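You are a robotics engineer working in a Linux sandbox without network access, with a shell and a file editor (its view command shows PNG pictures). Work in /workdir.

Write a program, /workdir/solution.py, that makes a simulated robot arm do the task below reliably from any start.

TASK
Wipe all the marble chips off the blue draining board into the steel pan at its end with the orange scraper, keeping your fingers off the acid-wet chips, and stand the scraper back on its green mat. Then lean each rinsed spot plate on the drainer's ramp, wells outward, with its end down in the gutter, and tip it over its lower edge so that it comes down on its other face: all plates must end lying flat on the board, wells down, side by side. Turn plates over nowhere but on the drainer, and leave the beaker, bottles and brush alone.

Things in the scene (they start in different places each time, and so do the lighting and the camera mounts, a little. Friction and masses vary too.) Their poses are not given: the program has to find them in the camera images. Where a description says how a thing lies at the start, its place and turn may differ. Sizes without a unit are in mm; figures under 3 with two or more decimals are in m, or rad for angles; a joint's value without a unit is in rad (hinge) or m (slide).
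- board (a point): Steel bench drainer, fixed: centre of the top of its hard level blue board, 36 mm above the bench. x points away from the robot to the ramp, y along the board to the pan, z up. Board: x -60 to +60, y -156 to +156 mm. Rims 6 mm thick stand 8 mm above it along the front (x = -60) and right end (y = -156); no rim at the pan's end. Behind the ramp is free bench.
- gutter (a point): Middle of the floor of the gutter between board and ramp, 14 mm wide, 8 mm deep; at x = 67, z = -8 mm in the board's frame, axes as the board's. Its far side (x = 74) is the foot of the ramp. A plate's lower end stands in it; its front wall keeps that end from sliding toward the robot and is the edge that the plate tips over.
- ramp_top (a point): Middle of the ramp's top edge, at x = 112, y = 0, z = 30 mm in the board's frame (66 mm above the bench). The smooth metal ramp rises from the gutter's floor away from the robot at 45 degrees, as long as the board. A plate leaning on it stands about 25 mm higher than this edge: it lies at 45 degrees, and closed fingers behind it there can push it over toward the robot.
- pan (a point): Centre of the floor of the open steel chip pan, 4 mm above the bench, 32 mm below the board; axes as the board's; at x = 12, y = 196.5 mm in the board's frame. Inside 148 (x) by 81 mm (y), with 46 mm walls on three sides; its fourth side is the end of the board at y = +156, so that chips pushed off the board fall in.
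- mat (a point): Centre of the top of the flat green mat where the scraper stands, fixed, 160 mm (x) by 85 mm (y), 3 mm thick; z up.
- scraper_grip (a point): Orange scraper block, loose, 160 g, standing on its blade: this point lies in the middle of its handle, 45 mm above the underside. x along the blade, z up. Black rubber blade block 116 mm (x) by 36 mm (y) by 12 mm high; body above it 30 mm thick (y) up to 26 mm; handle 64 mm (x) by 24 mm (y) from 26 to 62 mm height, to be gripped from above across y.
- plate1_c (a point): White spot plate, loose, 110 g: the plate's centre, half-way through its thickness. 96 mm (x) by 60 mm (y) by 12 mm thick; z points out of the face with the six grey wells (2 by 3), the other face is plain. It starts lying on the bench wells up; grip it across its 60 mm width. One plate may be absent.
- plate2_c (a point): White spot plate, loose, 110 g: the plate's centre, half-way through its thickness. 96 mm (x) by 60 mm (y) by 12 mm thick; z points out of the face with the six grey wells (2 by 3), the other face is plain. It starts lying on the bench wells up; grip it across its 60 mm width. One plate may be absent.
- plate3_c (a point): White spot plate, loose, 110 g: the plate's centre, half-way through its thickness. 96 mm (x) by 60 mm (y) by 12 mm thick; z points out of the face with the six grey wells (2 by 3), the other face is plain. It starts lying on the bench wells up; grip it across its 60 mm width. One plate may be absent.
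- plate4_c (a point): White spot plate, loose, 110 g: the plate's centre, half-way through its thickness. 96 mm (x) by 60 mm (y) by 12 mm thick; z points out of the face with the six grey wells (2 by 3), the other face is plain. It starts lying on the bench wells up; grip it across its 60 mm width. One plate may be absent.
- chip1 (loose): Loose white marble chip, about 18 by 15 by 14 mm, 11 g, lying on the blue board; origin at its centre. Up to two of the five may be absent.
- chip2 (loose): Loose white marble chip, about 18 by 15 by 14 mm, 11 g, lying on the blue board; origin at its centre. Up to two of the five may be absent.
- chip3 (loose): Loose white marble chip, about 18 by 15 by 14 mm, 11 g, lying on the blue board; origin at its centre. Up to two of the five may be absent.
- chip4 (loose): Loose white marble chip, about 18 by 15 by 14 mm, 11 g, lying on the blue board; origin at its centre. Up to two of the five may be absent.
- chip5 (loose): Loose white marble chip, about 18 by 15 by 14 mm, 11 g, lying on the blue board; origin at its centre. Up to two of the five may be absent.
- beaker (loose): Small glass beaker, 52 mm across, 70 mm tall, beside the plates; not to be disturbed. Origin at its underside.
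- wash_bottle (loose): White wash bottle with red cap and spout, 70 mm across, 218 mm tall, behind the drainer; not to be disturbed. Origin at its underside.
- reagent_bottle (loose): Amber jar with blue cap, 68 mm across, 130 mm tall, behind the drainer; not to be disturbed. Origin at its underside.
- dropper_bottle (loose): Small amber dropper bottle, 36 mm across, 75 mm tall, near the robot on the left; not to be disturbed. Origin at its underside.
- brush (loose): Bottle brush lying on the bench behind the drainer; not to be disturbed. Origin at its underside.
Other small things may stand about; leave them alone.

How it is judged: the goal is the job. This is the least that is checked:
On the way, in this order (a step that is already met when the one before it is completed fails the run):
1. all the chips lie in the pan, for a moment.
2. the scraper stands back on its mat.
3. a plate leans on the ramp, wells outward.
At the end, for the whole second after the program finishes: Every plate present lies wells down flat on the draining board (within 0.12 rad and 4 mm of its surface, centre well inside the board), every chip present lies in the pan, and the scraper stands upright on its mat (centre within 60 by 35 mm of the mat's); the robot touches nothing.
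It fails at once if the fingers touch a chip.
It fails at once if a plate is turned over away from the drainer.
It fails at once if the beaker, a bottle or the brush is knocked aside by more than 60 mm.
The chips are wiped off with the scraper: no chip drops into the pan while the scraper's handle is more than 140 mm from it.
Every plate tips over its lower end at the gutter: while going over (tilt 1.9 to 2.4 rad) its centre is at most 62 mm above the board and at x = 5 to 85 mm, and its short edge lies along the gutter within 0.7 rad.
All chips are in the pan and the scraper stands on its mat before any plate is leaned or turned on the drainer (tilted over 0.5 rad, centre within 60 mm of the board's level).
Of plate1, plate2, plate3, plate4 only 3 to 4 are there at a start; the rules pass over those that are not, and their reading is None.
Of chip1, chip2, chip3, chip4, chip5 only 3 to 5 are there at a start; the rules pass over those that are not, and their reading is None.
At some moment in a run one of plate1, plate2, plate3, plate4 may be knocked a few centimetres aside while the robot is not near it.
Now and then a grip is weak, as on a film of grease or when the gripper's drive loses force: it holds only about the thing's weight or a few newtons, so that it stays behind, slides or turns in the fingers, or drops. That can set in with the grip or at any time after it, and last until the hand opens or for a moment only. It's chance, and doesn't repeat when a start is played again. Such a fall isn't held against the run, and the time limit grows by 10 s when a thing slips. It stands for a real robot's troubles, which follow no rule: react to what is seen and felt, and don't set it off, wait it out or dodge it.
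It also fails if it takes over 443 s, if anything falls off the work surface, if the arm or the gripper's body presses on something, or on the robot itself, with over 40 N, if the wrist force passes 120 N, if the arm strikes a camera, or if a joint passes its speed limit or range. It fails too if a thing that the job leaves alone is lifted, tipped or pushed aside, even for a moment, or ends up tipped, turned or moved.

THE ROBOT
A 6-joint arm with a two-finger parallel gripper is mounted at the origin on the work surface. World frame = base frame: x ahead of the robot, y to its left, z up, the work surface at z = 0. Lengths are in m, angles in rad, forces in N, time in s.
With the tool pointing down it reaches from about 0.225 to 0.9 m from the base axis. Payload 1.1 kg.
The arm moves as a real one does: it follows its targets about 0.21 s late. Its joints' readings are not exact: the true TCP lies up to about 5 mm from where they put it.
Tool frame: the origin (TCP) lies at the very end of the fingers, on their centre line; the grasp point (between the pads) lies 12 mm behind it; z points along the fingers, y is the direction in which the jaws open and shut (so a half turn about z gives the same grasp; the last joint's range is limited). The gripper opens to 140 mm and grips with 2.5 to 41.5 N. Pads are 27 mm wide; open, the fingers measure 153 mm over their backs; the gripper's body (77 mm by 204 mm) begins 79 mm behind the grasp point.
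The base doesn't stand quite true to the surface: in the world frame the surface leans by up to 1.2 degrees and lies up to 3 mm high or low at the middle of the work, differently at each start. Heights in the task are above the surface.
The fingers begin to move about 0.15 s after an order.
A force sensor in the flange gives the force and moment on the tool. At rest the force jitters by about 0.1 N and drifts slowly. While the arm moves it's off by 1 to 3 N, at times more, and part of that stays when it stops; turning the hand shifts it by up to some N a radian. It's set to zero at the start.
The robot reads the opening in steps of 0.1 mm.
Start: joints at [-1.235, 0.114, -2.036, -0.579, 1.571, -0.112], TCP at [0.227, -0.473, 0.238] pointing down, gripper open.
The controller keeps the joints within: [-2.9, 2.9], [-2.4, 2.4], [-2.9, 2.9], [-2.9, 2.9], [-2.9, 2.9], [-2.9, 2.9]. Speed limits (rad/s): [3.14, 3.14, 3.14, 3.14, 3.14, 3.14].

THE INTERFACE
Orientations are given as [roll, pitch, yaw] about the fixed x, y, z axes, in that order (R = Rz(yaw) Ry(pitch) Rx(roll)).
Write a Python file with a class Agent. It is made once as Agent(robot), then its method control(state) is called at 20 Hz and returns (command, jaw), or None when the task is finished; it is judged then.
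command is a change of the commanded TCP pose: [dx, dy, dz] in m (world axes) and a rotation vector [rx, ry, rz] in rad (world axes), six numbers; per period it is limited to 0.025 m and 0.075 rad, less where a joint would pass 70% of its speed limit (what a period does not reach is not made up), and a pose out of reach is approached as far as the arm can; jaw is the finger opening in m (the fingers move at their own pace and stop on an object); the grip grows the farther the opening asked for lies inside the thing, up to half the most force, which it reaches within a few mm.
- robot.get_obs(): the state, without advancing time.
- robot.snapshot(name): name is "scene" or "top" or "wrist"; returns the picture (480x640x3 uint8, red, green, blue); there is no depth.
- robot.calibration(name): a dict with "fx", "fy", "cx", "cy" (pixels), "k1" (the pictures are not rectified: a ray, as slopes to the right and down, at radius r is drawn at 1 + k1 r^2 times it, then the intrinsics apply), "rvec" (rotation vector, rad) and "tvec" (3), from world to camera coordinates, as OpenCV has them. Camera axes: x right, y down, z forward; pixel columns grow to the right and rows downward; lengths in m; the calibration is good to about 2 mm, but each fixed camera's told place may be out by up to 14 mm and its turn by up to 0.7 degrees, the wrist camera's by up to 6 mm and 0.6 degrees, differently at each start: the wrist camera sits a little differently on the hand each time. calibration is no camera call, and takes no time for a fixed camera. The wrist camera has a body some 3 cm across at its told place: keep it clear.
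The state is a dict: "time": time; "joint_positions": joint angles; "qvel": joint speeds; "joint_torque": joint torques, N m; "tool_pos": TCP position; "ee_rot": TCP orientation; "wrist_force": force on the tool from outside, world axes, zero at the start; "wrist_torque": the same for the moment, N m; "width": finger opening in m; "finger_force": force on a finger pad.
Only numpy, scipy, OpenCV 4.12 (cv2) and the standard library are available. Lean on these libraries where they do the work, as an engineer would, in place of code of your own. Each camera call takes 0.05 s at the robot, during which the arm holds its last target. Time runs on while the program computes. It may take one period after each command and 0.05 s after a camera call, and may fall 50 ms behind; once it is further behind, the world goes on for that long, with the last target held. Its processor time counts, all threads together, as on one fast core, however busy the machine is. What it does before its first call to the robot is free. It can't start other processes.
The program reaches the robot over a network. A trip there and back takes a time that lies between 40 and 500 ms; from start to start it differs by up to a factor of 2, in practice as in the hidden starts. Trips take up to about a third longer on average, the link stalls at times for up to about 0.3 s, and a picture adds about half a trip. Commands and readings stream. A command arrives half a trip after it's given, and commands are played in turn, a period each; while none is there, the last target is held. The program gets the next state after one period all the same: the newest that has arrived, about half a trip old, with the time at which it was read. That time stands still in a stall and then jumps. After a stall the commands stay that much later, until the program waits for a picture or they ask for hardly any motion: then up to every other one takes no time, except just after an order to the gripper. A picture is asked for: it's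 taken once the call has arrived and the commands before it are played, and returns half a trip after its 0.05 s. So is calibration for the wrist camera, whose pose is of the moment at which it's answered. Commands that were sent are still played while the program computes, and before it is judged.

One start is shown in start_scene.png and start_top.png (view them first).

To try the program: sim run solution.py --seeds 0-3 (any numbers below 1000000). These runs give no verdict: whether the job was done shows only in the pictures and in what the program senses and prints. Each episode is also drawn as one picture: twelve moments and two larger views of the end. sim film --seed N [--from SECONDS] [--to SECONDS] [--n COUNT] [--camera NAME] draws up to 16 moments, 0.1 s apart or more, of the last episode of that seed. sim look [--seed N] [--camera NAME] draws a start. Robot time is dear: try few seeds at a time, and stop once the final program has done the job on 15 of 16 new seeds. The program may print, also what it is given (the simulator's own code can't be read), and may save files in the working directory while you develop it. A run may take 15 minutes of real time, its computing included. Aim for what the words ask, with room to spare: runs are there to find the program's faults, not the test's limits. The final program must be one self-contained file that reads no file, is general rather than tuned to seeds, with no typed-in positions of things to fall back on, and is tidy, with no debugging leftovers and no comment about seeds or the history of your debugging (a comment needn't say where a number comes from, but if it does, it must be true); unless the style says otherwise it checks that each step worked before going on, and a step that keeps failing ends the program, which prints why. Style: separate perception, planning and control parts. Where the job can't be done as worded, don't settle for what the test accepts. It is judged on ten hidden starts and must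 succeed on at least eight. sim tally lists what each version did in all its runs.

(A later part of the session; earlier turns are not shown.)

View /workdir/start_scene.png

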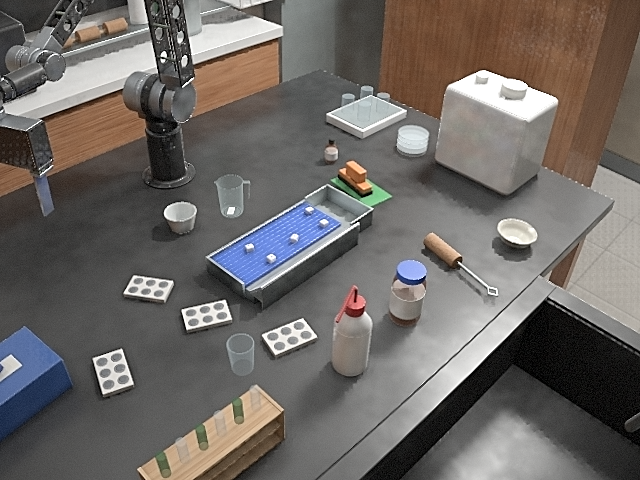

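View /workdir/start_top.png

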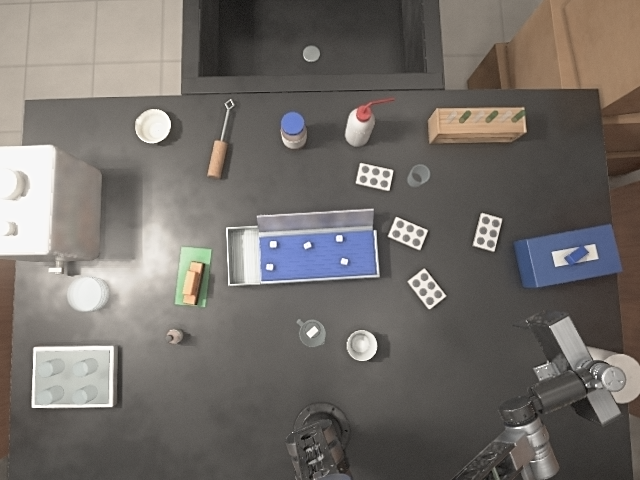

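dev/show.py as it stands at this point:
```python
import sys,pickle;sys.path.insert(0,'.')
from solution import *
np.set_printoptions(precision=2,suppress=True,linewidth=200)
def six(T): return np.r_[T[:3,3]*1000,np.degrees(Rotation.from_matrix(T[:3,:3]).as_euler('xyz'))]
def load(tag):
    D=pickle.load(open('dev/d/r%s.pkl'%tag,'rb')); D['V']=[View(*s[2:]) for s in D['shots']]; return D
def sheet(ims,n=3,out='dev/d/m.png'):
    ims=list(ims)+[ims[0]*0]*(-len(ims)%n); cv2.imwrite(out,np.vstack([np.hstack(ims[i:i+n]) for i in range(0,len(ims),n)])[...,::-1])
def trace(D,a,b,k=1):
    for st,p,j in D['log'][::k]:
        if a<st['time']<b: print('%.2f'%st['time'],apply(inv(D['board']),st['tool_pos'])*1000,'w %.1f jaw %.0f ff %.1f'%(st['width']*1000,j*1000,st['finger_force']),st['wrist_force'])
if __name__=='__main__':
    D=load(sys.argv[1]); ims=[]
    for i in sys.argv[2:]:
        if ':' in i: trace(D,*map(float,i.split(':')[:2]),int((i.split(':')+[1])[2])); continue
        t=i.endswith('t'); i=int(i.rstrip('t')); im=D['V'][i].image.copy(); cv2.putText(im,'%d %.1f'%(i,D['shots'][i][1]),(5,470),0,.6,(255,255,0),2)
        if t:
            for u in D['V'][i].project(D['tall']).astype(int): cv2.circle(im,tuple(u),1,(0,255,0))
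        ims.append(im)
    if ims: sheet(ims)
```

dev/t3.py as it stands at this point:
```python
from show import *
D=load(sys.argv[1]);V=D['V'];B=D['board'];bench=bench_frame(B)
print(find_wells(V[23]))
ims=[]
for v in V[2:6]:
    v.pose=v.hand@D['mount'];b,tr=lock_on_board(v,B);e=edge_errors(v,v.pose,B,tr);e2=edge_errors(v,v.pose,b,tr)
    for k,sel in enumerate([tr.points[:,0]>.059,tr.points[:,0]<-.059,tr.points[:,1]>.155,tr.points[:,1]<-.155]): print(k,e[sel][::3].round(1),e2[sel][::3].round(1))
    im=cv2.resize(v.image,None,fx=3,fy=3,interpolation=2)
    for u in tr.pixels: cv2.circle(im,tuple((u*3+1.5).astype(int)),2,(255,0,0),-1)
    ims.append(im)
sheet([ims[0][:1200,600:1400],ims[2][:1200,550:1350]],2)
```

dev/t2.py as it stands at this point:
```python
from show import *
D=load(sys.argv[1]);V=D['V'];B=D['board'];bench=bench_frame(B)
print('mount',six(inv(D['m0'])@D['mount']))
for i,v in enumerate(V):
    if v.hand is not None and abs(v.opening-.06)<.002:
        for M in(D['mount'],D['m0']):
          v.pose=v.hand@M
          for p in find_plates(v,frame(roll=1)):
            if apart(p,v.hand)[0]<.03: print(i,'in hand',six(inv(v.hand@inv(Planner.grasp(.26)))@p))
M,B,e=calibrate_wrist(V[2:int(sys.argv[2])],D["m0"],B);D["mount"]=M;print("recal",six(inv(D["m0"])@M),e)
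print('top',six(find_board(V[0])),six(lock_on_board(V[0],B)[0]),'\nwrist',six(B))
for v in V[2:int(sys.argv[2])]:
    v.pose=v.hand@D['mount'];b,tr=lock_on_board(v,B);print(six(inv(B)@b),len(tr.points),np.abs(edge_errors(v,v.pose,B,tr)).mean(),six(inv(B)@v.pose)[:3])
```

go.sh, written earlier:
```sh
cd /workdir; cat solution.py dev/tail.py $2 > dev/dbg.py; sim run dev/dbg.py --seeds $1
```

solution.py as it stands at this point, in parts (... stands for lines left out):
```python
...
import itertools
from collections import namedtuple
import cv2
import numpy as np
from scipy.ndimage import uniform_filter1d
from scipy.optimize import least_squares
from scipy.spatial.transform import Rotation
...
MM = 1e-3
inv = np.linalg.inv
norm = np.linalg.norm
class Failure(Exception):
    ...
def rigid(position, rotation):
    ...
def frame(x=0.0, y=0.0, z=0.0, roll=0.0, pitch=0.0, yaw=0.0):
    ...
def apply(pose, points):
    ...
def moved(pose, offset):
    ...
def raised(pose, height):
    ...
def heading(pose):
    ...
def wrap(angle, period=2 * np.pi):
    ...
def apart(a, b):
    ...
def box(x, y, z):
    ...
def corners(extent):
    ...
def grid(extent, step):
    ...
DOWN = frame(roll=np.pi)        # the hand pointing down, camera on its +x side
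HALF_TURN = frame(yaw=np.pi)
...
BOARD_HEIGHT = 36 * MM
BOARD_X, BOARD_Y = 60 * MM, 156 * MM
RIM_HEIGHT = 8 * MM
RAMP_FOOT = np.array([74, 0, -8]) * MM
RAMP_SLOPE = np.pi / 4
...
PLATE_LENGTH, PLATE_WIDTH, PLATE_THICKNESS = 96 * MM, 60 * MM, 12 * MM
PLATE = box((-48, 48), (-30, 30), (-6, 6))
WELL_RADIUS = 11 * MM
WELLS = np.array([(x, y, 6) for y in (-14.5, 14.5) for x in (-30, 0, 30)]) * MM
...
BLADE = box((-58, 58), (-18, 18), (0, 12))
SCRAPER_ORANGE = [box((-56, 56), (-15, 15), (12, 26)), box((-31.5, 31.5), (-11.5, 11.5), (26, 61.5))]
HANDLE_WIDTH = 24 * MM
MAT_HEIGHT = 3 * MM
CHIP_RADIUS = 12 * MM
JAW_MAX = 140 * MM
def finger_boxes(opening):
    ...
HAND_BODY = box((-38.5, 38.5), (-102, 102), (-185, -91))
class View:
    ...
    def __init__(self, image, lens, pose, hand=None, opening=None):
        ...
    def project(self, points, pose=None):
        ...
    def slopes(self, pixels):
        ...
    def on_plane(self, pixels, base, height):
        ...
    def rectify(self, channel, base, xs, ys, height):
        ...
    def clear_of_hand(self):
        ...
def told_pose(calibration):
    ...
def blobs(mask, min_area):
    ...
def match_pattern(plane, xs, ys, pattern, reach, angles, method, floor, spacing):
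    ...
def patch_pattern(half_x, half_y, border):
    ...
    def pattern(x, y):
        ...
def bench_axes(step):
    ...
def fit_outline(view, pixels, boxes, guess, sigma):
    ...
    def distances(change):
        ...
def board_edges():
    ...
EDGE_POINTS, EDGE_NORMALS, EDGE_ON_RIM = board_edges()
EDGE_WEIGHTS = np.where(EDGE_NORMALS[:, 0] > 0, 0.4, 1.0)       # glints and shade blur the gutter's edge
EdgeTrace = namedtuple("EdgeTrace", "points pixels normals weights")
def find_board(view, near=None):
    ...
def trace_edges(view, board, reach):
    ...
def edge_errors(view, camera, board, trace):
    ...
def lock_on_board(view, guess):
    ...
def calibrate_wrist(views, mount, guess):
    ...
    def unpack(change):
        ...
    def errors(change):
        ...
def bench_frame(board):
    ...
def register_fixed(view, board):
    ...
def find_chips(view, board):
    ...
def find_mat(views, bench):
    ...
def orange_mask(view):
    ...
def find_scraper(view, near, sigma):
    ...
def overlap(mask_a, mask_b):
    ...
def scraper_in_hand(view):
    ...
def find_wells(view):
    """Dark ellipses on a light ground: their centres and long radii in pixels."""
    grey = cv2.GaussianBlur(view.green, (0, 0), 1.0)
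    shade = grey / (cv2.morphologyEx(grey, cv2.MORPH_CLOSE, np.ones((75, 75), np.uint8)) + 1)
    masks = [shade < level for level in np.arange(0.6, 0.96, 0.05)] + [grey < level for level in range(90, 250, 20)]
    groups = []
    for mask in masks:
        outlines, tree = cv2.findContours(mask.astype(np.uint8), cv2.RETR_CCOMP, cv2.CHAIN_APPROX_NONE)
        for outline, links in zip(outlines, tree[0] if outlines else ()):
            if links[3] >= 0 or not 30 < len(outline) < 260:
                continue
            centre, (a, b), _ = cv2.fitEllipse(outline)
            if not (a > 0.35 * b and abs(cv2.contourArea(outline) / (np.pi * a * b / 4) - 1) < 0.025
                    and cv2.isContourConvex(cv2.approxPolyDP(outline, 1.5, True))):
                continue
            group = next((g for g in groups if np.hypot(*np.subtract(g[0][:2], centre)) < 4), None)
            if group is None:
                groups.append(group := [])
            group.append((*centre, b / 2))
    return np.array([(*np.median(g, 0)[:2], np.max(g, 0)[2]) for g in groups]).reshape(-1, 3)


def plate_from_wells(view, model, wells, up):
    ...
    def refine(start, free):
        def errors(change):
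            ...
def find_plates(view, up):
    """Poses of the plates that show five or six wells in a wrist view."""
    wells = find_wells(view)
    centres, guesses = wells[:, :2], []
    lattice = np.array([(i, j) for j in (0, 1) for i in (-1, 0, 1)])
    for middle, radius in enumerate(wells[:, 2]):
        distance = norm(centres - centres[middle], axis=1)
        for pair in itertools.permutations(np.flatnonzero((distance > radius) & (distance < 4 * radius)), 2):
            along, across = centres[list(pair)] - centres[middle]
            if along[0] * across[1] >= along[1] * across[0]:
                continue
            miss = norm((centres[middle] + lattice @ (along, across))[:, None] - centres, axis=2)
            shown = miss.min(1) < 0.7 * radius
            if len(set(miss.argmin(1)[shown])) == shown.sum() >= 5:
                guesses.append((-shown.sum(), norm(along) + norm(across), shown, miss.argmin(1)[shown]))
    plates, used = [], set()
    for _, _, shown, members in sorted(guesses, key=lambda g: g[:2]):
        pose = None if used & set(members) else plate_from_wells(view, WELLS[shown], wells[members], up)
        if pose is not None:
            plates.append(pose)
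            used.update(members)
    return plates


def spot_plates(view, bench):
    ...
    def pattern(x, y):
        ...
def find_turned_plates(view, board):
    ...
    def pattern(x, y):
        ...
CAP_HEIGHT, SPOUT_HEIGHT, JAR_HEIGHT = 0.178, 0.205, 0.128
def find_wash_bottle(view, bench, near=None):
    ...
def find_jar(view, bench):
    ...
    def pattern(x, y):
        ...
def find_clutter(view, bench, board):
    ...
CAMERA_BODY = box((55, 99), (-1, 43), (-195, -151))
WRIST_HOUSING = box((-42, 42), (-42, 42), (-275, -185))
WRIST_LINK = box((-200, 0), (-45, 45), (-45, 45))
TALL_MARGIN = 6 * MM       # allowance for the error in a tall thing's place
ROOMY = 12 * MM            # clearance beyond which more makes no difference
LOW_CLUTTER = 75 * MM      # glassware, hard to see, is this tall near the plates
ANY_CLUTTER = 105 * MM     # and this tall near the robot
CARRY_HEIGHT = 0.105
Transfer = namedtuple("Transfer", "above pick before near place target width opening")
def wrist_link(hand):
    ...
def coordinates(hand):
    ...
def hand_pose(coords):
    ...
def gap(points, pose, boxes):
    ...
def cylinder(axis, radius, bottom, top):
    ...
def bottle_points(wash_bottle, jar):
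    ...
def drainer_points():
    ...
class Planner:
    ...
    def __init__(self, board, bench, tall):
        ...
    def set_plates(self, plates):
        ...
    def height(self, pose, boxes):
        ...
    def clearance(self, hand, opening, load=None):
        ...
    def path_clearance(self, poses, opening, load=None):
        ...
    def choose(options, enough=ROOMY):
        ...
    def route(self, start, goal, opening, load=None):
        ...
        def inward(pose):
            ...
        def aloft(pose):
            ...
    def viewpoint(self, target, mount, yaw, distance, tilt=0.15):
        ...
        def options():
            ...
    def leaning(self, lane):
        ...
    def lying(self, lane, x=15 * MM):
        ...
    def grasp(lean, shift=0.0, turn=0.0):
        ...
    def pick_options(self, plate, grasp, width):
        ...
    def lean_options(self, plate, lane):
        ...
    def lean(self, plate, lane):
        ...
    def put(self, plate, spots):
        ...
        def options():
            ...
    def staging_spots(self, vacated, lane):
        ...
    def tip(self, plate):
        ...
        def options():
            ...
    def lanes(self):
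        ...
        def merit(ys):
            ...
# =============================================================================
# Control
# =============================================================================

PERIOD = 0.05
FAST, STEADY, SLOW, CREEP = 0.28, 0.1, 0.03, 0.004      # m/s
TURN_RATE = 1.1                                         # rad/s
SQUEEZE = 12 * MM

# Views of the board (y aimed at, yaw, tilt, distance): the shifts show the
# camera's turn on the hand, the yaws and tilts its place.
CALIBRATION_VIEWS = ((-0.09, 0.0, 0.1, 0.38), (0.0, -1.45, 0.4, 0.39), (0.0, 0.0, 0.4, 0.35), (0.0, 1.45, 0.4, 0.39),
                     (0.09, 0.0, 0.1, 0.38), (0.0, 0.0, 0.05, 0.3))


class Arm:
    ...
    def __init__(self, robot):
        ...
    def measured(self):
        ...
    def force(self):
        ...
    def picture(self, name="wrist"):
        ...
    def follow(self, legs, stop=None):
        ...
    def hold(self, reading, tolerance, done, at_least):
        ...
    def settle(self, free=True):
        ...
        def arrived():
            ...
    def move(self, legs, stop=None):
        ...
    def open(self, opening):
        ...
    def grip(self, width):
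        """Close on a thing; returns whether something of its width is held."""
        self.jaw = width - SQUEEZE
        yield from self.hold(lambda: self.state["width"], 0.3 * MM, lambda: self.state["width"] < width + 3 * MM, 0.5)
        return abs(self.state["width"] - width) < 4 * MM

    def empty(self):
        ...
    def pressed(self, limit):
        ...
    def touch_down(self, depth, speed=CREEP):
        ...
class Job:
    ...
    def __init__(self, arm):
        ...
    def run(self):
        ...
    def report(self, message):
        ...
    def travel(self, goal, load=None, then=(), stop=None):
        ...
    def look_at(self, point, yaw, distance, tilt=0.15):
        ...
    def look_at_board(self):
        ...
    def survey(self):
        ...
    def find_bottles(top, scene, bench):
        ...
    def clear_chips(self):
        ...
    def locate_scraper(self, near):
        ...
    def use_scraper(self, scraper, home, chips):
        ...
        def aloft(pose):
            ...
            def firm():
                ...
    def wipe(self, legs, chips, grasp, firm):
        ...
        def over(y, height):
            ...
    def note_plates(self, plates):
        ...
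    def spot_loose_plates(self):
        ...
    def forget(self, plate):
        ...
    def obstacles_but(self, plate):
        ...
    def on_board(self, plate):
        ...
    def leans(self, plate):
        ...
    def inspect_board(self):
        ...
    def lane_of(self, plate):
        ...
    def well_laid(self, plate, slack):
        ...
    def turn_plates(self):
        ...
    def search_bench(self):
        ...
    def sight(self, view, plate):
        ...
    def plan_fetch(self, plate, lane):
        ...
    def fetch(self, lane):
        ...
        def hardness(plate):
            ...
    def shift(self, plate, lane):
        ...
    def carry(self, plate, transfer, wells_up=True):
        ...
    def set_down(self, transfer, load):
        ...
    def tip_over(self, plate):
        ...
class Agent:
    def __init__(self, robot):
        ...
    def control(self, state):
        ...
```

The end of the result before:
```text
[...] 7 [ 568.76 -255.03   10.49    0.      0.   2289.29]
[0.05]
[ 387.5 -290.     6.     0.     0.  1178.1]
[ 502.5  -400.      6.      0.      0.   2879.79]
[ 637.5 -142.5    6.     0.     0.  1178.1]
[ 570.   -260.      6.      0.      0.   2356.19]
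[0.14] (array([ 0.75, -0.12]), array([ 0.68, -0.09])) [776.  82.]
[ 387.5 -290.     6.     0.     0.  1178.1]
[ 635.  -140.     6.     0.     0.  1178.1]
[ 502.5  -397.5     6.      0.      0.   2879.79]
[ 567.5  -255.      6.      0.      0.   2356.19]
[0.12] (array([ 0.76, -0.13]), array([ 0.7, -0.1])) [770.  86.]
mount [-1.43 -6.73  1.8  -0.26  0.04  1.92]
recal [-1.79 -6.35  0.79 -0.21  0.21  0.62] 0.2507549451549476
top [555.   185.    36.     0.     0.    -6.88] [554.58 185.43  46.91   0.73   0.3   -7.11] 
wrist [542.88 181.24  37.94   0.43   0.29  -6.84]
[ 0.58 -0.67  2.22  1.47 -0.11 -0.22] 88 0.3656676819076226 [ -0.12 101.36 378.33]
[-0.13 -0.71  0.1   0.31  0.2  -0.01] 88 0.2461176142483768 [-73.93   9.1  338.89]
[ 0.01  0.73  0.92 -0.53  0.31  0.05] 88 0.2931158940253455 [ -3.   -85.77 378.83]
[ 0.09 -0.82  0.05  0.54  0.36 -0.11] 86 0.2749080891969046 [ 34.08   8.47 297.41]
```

```bash
cd /workdir; cat > dev/t3.py <<'E'
from show import *
D=load(sys.argv[1]);V=D['V'];B=D['board'];bench=bench_frame(B)
v=V[23];print(v.opening);w=find_wells(v);print(w)
print([six(inv(v.hand)@p) for p in find_plates(v,v.hand@inv(Planner.grasp(.26)))])
w=w[w[:,2]>20]
for o in itertools.permutations(range(6)):
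    if len(w)==6 and (np.diff(w[list(o)][:3,1])<0).all() and (np.diff(w[list(o)][3:,1])<0).all() and w[list(o)][:3,0].min()>w[list(o)][3:,0].max():
        ok,r,t=cv2.solvePnP(WELLS,v.slopes(w[list(o),:2]),np.eye(3),None); P=v.pose@rigid(t.ravel(),Rotation.from_rotvec(r.ravel())); print(six(inv(v.hand@inv(Planner.grasp(.26)))@P),v.project(apply(P,WELLS))-w[list(o),:2])
E
python3 dev/t3.py 8128
```

```text
0.05976
[[249.02 367.11  26.36]
 [313.34 365.4   25.67]
 [232.12 256.37  30.24]
 [308.21 254.15  30.06]
 [240.78 316.08  27.46]]
[]
```

```bash
cd /workdir; cat > dev/ed.py <<'E'
s=open('/workdir/solution.py').read()
def rep(a,b):
    global s
    assert s.count(a)==1,(s.count(a),a); s=s.replace(a,b)
def between(a,b,new):
    global s
    i=s.index(a);j=s.index(b,i);s=s[:i]+new+s[j:]
def save(): open('/workdir/solution.py','w').write(s)
E
cd dev; python3 - <<'E'
from ed import *
between("    for middle, radius in enumerate(wells[:, 2]):","    plates, used = [], set()",'''    for first, radius in enumerate(wells[:, 2]):
        distance = norm(centres - centres[first], axis=1)
        neighbours = np.flatnonzero((distance > radius) & (distance < 4 * radius))
        for pair, cells in itertools.product(itertools.permutations(neighbours, 2), (lattice, lattice + (1, 0))):
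            along, across = centres[list(pair)] - centres[first]
            if along[0] * across[1] >= along[1] * across[0]:
                continue
            miss = norm((centres[first] + cells @ (along, across))[:, None] - centres, axis=2)
            shown = miss.min(1) < radius
            if len(set(miss.argmin(1)[shown])) == shown.sum() >= 5:
                guesses.append((-shown.sum(), norm(along) + norm(across), shown, miss.argmin(1)[shown]))
''')
save()
E
cd ..;  python3 dev/t2.py 8128 6; python3 - <<'E'
import sys;sys.path.insert(0,'dev')
from show import *
D=load('8128');V=D['V']
sheet([cv2.resize(V[i].image[190:420,170:400],None,fx=2.5,fy=2.5) for i in(23,27,34)])
E
```

View /workdir/dev/d/m.png

```text
mount [-1.43 -6.73  1.8  -0.26  0.04  1.92]
23 in hand [  0.36   0.04  -1.43   0.36   0.02 179.77]
23 in hand [  -4.41   -2.35    3.3    -0.63    0.29 -178.59]
27 in hand [  0.85   0.05   0.32   0.15   0.08 179.75]
27 in hand [  -3.93   -2.36    5.06   -0.84    0.35 -178.61]
34 in hand [  0.06   0.05  -1.98   0.18   0.14 179.59]
34 in hand [  -4.71   -2.34    2.76   -0.81    0.4  -178.78]
recal [-1.79 -6.35  0.79 -0.21  0.21  0.62] 0.2507549451549476
top [555.   185.    36.     0.     0.    -6.88] [554.58 185.43  46.91   0.73   0.3   -7.11] 
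wrist [542.88 181.24  37.94   0.43   0.29  -6.84]
[ 0.58 -0.67  2.22  1.47 -0.11 -0.22] 88 0.3656676819076226 [ -0.12 101.36 378.33]
[-0.13 -0.71  0.1   0.31  0.2  -0.01] 88 0.2461176142483768 [-73.93   9.1  338.89]
[ 0.01  0.73  0.92 -0.53  0.31  0.05] 88 0.2931158940253455 [ -3.   -85.77 378.83]
[ 0.09 -0.82  0.05  0.54  0.36 -0.11] 86 0.2749080891969046 [ 34.08   8.47 297.41]
```

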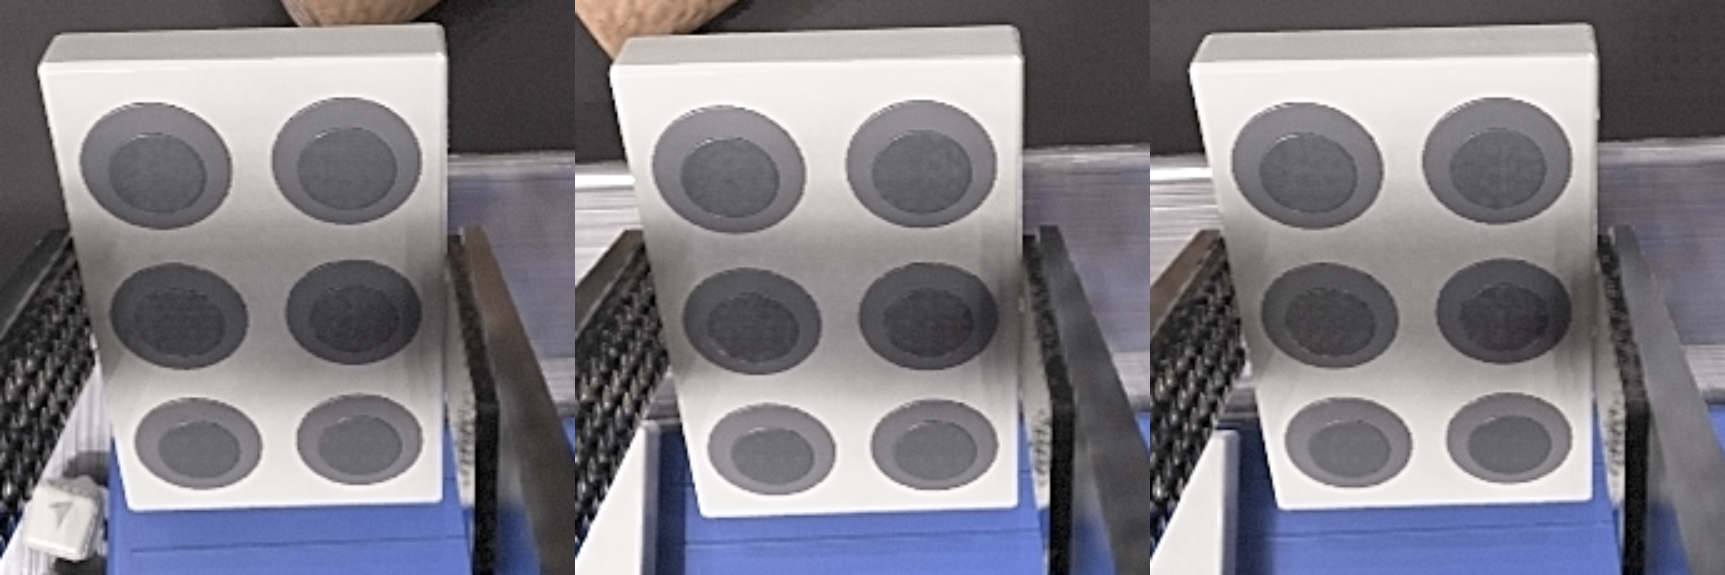

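```bash
cd /workdir/dev; python3 - <<'E'
from ed import *
rep('''    return np.array([(*np.median(g, 0)[:2], np.max(g, 0)[2]) for g in groups]).reshape(-1, 3)
''','''    # A well's floor shows as a smaller ellipse inside its brim; only the brim lies in the plate's face.
    brims = [[e for e in group if e[2] > 0.85 * max(other[2] for other in group)] for group in groups]
    return np.array([np.median(brim, 0) for brim in brims]).reshape(-1, 3)
''')
rep('''centre)) < 4), None)''','''centre)) < b / 4), None)''')
rep('''        return abs(self.state["width"] - width) < 4 * MM
''','''        return abs(self.state["width"] - width) < 4 * MM and not self.weak()

    def weak(self):
        """Whether the fingers press with much less than their full grip."""
        return self.state["finger_force"] < 0.75 * GRIP_FORCE
''')
rep('''SQUEEZE = 12 * MM
''','''SQUEEZE = 12 * MM                                       # asked-for opening inside a gripped thing
GRIP_FORCE = 20.5                                       # N, what that squeeze gives
''')
save()
E
cd ..; cat > dev/t3.py <<'E'
from show import *
D=load(sys.argv[1]);V=D['V'];B=D['board'];bench=bench_frame(B)
M,B,e=calibrate_wrist(V[2:6],D["m0"],B)
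for i in(6,22,23,24,26,27,28,30,31,33,34,35):
    v=V[i];v.pose=v.hand@M
    print(i,[six((inv(v.hand@inv(Planner.grasp(.26))) if v.opening<.062 else inv(bench))@p) for p in find_plates(v,bench)])
E
python3 dev/t3.py 8128; time bash dev/go.sh 33,27,13
```

```text
6 [array([ 603.81, -120.79,    8.19,    0.  ,    0.  ,   63.13])]
22 [array([ 394.98, -263.56,    8.72,    0.  ,    0.  ,  -20.5 ]), array([ 605.56, -120.24,    8.41,    0.  ,    0.  ,   63.03])]
23 [array([   0.27,   -0.89,   -0.31,   -0.14,    0.07, -179.02])]
24 [array([654.91, 283.17,  65.41,   0.22, -39.6 ,  -6.98])]
26 [array([ 395.42, -263.59,    7.07,    0.  ,    0.  ,  -20.56])]
27 [array([   0.77,   -0.89,    1.46,   -0.35,    0.14, -179.04])]
28 [array([645.63, 206.77,  65.41,   0.12, -39.78,  -7.  ])]
30 [array([ 551.64, -439.12,    7.62,    0.  ,    0.  ,   12.07])]
31 [array([ 550.27, -438.08,    7.25,    0.  ,    0.  , -169.64])]
33 [array([ 551.44, -439.1 ,    7.74,    0.  ,    0.  ,   10.43])]
34 [array([  -0.03,   -0.88,   -0.85,   -0.34,    0.19, -179.2 ])]
35 [array([636.65, 131.53,  64.76,   0.5 , -39.96,  -7.09])]
seed 33: ran (175.79 s, 2.76 s of it while the program computed)
  peaks (forces smoothed over 0.04 s; joint_speed as a share of its limit): {'wrist_N': 18.41, 'joint_speed': 0.49}
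  printed:
       24.0 #8 board [555.2 130.8  33.1  -0.4   0.9  -3.7] mount [-1.5  2.7 -0.3 -0.4  0.2  0. ] lanes [(124, True), (52, True), (-20, True), (-108, True)]
       31.5 #10 scraper [464.6 460.9   4.    0.   -0.    2.7]
      31.5 s  3 chips on the board
       34.8 #10 grip 23.9 F 20.7 at [464.5 461.   37.    0.   -0.    2.7]
       overlap 0.72
       48.6 #13 touch [-110.7  324.5    0.9]
       54.4 #14 scraper [465.1 461.5   3.9   0.   -0.    2.4]
      58.8 s  3 chips on the board
       63.2 #17 grip 23.9 F 11.7 at [465.1 461.5  36.9   0.   -0.    2.4]
       69.1 #18 scraper [465.1 461.3   3.8   0.   -0.    2. ]
      73.3 s  3 chips on the board
       77.6 #21 grip 23.9 F 20.7 at [465.1 461.3  36.8   0.    0.    2. ]
       overlap 0.71
       overlap 0.91
       90.3 #24 touch [-111.  324.    5.]
       96.0 #25 scraper [464.9 460.9   3.9   0.   -0.    2.4]
     100.4 s  3 chips on the board
       104.7 #28 grip 23.9 F 20.7 at [464.8 460.9  37.    0.   -0.    2.4]
     107.4 s  the scraper has slipped out
       112.8 #30 scraper [465.1 459.8   2.5  -0.1  -0.    2. ]
     117.0 s  3 chips on the board
       121.3 #33 grip 23.9 F 20.7 at [465.1 459.8  35.6  -0.1   0.    2. ]
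       overlap 0.71
       135.3 #36 touch [-110.7  324.5   -0.5]
       141.1 #37 scraper [464.7 461.5   3.9   0.   -0.    2.5]
     145.6 s  3 chips on the board
       149.8 #40 grip 23.9 F 20.7 at [464.7 461.5  36.9   0.   -0.    2.5]
       overlap 0.71
       163.9 #43 touch [-110.7  324.5    0.8]
       169.8 #44 scraper [465.3 461.6   3.9   0.   -0.    2.4]
     174.2 s  stopping: wiping the board keeps failing
    tag 7779
seed 27: ran (203.67 s, 1.97 s of it while the program computed)
  peaks (forces smoothed over 0.04 s; joint_speed as a share of its limit): {'wrist_N': 38.26, 'joint_speed': 0.64}
  printed:
       25.7 #8 board [426.8 154.4  37.    0.5  -0.3  -2.8] mount [-3.2 -3.7 -2.4 -0.6 -0.4  0.5] lanes [(116, True), (40, True), (-36, True), (-112, True)]
       32.9 #10 scraper [468.9 475.2   7.2   0.   -0.   -2.9]
      32.9 s  3 chips on the board
       36.5 #10 grip 23.9 F 20.7 at [468.9 475.3  40.2   0.   -0.   -2.9]
      39.3 s  the scraper has slipped out
       45.1 #12 scraper [467.9 473.9   4.5  -0.    0.   -3.4]
      49.4 s  3 chips on the board
       53.9 #15 grip 23.9 F 20.6 at [467.9 474.   37.5  -0.    0.   -3.4]
       63.3 #17 touch [   6.2 -134.    32.8]
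       80.0 #18 touch [ 26.8 322.6   1.4]
       86.2 #19 scraper [469.2 475.3   6.2  -0.   -0.   -3.3]
      90.8 s  the chips are in the pan and the scraper is on its mat
      90.8 s  4 plates on the bench
       92.2 #23 loose [] turned []
       100.6 #24 grip 59.8 F 20.7 at [ 638.6 -139.7    6.9   -0.    14.9 -114.6]
       114.0 #26 loose [array([ 98.8, 116.1,  28.5,   0.3, -40. ,  -0.2])] turned []
     114.0 s  tipping a plate
       124.8 #27 loose [] turned [array([  6.6, 116.5,   0.3])]
       132.3 #28 grip 59.8 F 20.7 at [ 569.7 -255.3    6.1    0.    14.9  -48.8]
       144.7 #30 loose [array([ 98.9,  39.8,  27.7,   0.3, -39.8,  -0.2])] turned [array([  6.6, 116.6,   0.1])]
     144.7 s  tipping a plate
       155.8 #31 loose [] turned [array([ 6.9, 39.2,  0.1]), array([  6.8, 116.3,  -0.1])]
       162.9 #32 grip 59.8 F 20.7 at [ 387.2 -288.8    3.8    0.    14.9   65.9]
       175.4 #34 loose [array([ 98.7, -36.6,  28.1,   0.4, -40. ,  -0.3])] turned [array([ 7. , 39.2,  0.1]), array([  6.7, 116.3,  -0.1])]
     175.4 s  tipping a plate
       186.3 #35 loose [] turned [array([ 6.9, 39.3, -0.1]), array([  6.6, -37.4,   0.1]), array([  6.8, 116.2,  -0.1])]
     202.1 s  stopping: a plate lies where the hand cannot grip it safely
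    tag 5752
seed 13: ran (188.03 s, 2.54 s of it while the program computed)
  peaks (forces smoothed over 0.04 s; joint_speed as a share of its limit): {'wrist_N': 21.89, 'joint_speed': 0.49}
  printed:
       22.3 #8 board [560.6  89.6  34.5   0.2   0.8  -3.6] mount [-2.8 -3.9  1.9 -0.5 -0.3  0.3] lanes [(124, True), (52, True), (-20, True), (-92, True)]
       29.7 #10 scraper [475.5 467.5   9.4  -3.6 -13.2 -12.8]
      29.7 s  6 chips on the board
       32.9 #10 grip 24.6 F 20.0 at [468.6 471.2  41.5  -3.6 -13.2 -12.8]
       overlap 0.70
       overlap 0.84
      42.3 s  the scraper has slid in the fingers
       47.8 #13 touch [-114.3  376.5    5.4]
       53.3 #14 scraper [477.9 470.   22.4  -0.  -22.5 -13.3]
      56.7 s  5 chips on the board
       60.8 #15 grip 23.9 F 20.7 at [465.7 472.9  52.8  -0.  -22.5 -13.4]
       overlap 0.74
       overlap 0.68
      69.5 s  the scraper has slid in the fingers
       73.8 #18 touch [-115.   376.    16.5]
       79.1 #19 scraper [482.3 466.1  22.3  -0.8 -22.3 -13.9]
      82.5 s  5 chips on the board
       86.7 #20 grip 23.9 F 20.7 at [470.3 469.5  52.7  -0.8 -22.3 -13.9]
       overlap 0.76
       overlap 0.67
      95.2 s  the scraper has slid in the fingers
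       99.5 #23 touch [-114.6  375.9   16.5]
       104.7 #24 scraper [482.4 466.2  22.9  -0.8 -22.6 -13.8]
     108.1 s  5 chips on the board
       112.1 #25 grip 23.9 F 20.7 at [470.3 469.6  53.4  -0.7 -22.6 -13.9]
       overlap 0.75
       overlap 0.65
     120.9 s  the scraper has slid in the fingers
       125.1 #28 touch [-114.5  375.5   17.1]
       130.5 #29 scraper [482.5 465.8  22.5  -1.  -22.3 -13.8]
     133.8 s  5 chips on the board
       138.2 #30 grip 23.9 F 20.7 at [470.5 469.2  52.9  -0.9 -22.3 -13.8]
       overlap 0.76
       overlap 0.66
     147.0 s  the scraper has slid in the fingers
       151.2 #33 touch [-114.8  375.9   16.7]
       156.5 #34 scraper [482.1 466.3  22.4  -0.6 -22.3 -13.9]
     159.9 s  5 chips on the board
       164.1 #35 grip 23.9 F 20.7 at [470.2 469.7  53.   -0.5 -22.3 -13.9]
       overlap 0.75
       overlap 0.67
     172.7 s  the scraper has slid in the fingers
       177.0 #38 touch [-114.6  376.    16.8]
       182.3 #39 scraper [481.1 463.9  16.7  -5.7 -18.1 -13.2]
     186.5 s  stopping: wiping the board keeps failing
    tag 3528
seed 13 drawn, picture: /workdir/pics/film_7_13.png
seed 27 drawn, picture: /workdir/pics/film_7_27.png
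seed 33 drawn, picture: /workdir/pics/film_7_33.png
3 run

real	2m18.897s
user	0m0.034s
sys	0m0.016s
```

```bash
cd /workdir; python3 - <<'E'
import sys;sys.path.insert(0,'dev')
from show import *
A=load('7779')['V'];C=load('3528')['V'];E=load('5752')['V']
def o(v):
    im=v.image.copy();m=orange_mask(v)&v.clear_of_hand();cv2.drawContours(im,cv2.findContours(m,1,1)[0],-1,(0,0,255));return im
sheet([o(A[11]),o(A[12]),o(C[10]),o(C[11]),o(C[12]),C[9].image,E[36].image,E[37].image,E[40].image])
E
```

View /workdir/dev/d/m.png

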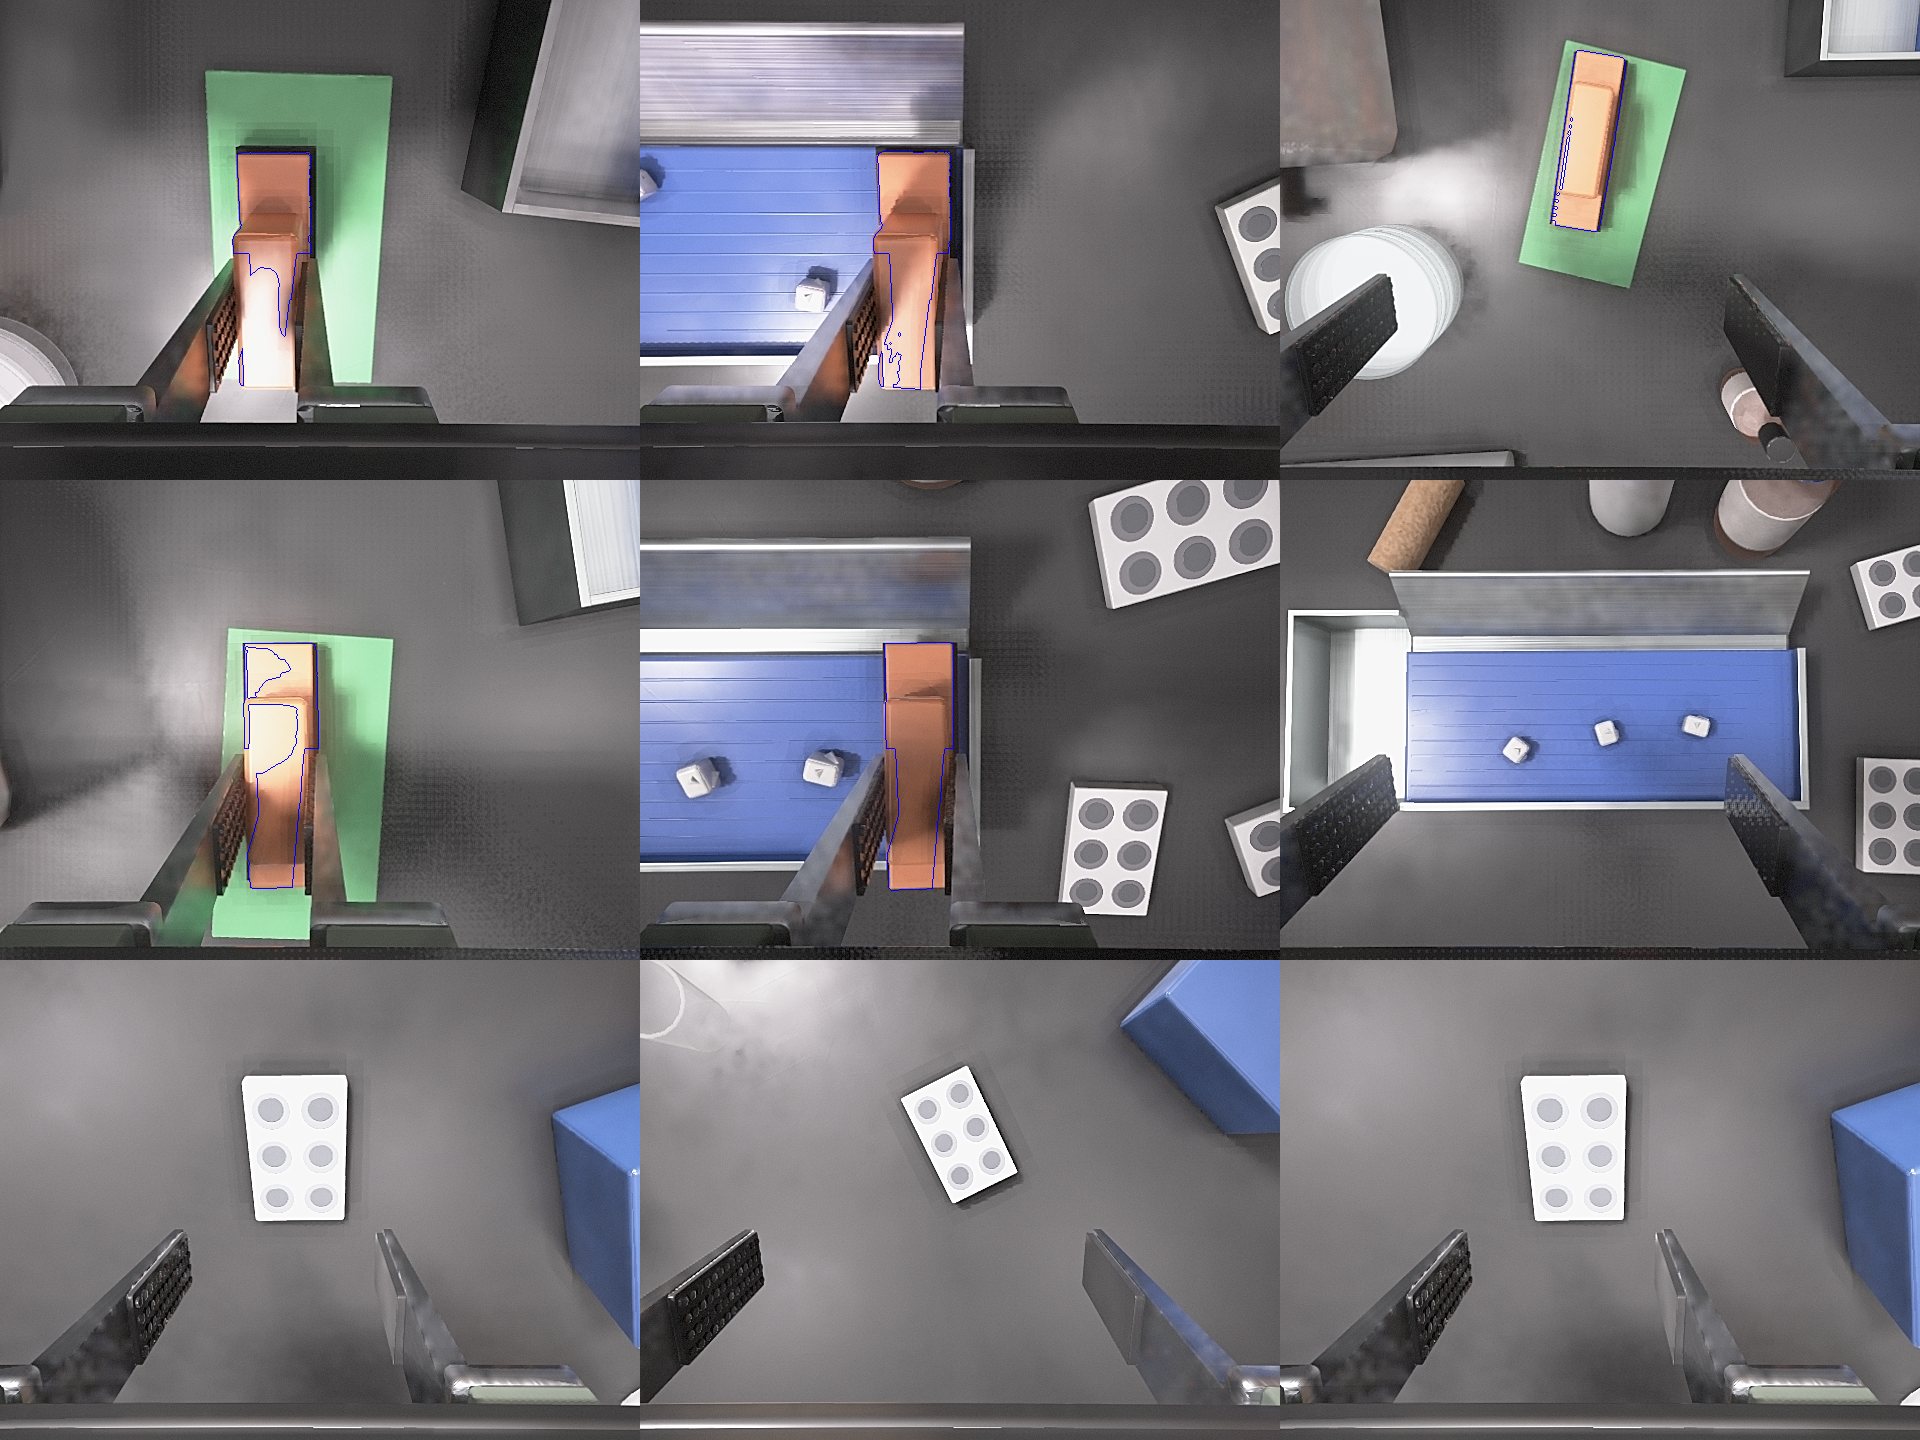

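```bash
cd /workdir; cat > dev/grips.py <<'E'
from show import *
for tag in sys.argv[1:]:
    D=load(tag);cur=None
    for st,p,j in D['log']:
        on=any(abs(j-x)<1e-6 for x in(.012,.048,.084))
        if on and cur is None and st['finger_force']>1: cur=[];t0=st['time'];last=None
        if cur is not None:
            k=(round(st['finger_force']/1.5),round(st['width']*250))
            if k!=last and on: cur.append('%.1f:F%.1f/w%.0f/z%.0f'%(st['time']-t0,st['finger_force'],st['width']*1000,st['tool_pos'][2]*1000));last=k
            if not on:
                if len(cur)>3 or len(sys.argv)<3: print(tag,'%.0f-%.0f'%(t0,st['time']),' '.join(cur[:12]))
                cur=None
E
for t in 8128 7779 5752; do python3 dev/grips.py $t; done; python3 - <<'E'
import sys;sys.path.insert(0,'dev')
from show import *
D=load('3528');V=D['V'];B=D['board']
for i in range(2,10): 
    v=V[i];v.pose=v.hand@D['mount'];print(i,(np.array(find_chips(v,B))[:,:2].ravel()*1000).round() if i!=8 else '')
D=load('5752');v=D['V'][22];b=bench_frame(D['board']);print(D['shots'][22][0],D['shots'][21][0])
for u in[(110,250),(116,160)]: print(v.on_plane(u,b,0))
sheet([V[i].image for i in range(2,8)])
E
```

View /workdir/dev/d/m.png

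```text
8128 28-32 0.0:F20.5/w24/z43 0.8:F12.2/w24/z43 1.6:F0.0/w19/z73 1.7:F0.0/w15/z80 1.8:F0.0/w13/z88
8128 44-70 0.0:F20.6/w24/z40
8128 87-96 0.0:F20.7/w60/z5
8128 118-125 0.0:F20.6/w60/z3
8128 148-150 0.0:F13.0/w60/z1 0.1:F20.6/w60/z1 0.2:F15.5/w60/z1 0.3:F3.6/w60/z1 0.9:F0.0/w53/z12 1.0:F0.0/w49/z24
8128 167-174 0.0:F20.7/w60/z2
7779 35-49 0.0:F20.7/w24/z34
7779 63-64 0.0:F20.7/w24/z34 0.1:F11.7/w24/z34 0.2:F5.4/w24/z34 0.2:F5.1/w24/z34
7779 77-91 0.0:F20.7/w24/z34 1.1:F20.0/w24/z34 1.4:F20.8/w24/z46
7779 105-108 0.0:F20.7/w24/z34 0.7:F4.4/w24/z34 1.5:F0.0/w17/z65 1.6:F0.0/w13/z76
7779 121-136 0.0:F20.7/w24/z32
7779 150-164 0.0:F20.7/w24/z34
5752 36-40 0.0:F20.7/w24/z44 1.0:F17.8/w24/z44 1.0:F15.6/w24/z44 1.7:F0.0/w18/z74 1.8:F0.0/w14/z81
5752 54-80 0.0:F20.6/w24/z42
5752 100-109 0.0:F20.7/w60/z6
5752 132-140 0.0:F20.7/w60/z4
5752 163-170 0.0:F20.7/w60/z1
2 [  5. 120.  -1. -74.  -7.  -3. -20.  70.]
3 [-19.  65.  -6.  -6.  66. 146.  -1. -82.   1. -73.]
4 [  0. -76.  -6.  -5. -17.  68.]
5 [-12. 108.  -0. -74.  -6.  -2.]
6 [ -2. -77. -20.  65.  -7.  -6.]
7 [ 67. 114.  19. 142. -19.  67.  -1. -77.  -6.  -5.]
8 
9 [-16. 135.  65. 128.  -1. -75. -19.  66.  -6.  -4.  64.  95.]
wrist top
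[[0.43 0.34 0.  ]]
[[0.51 0.33 0.  ]]
```

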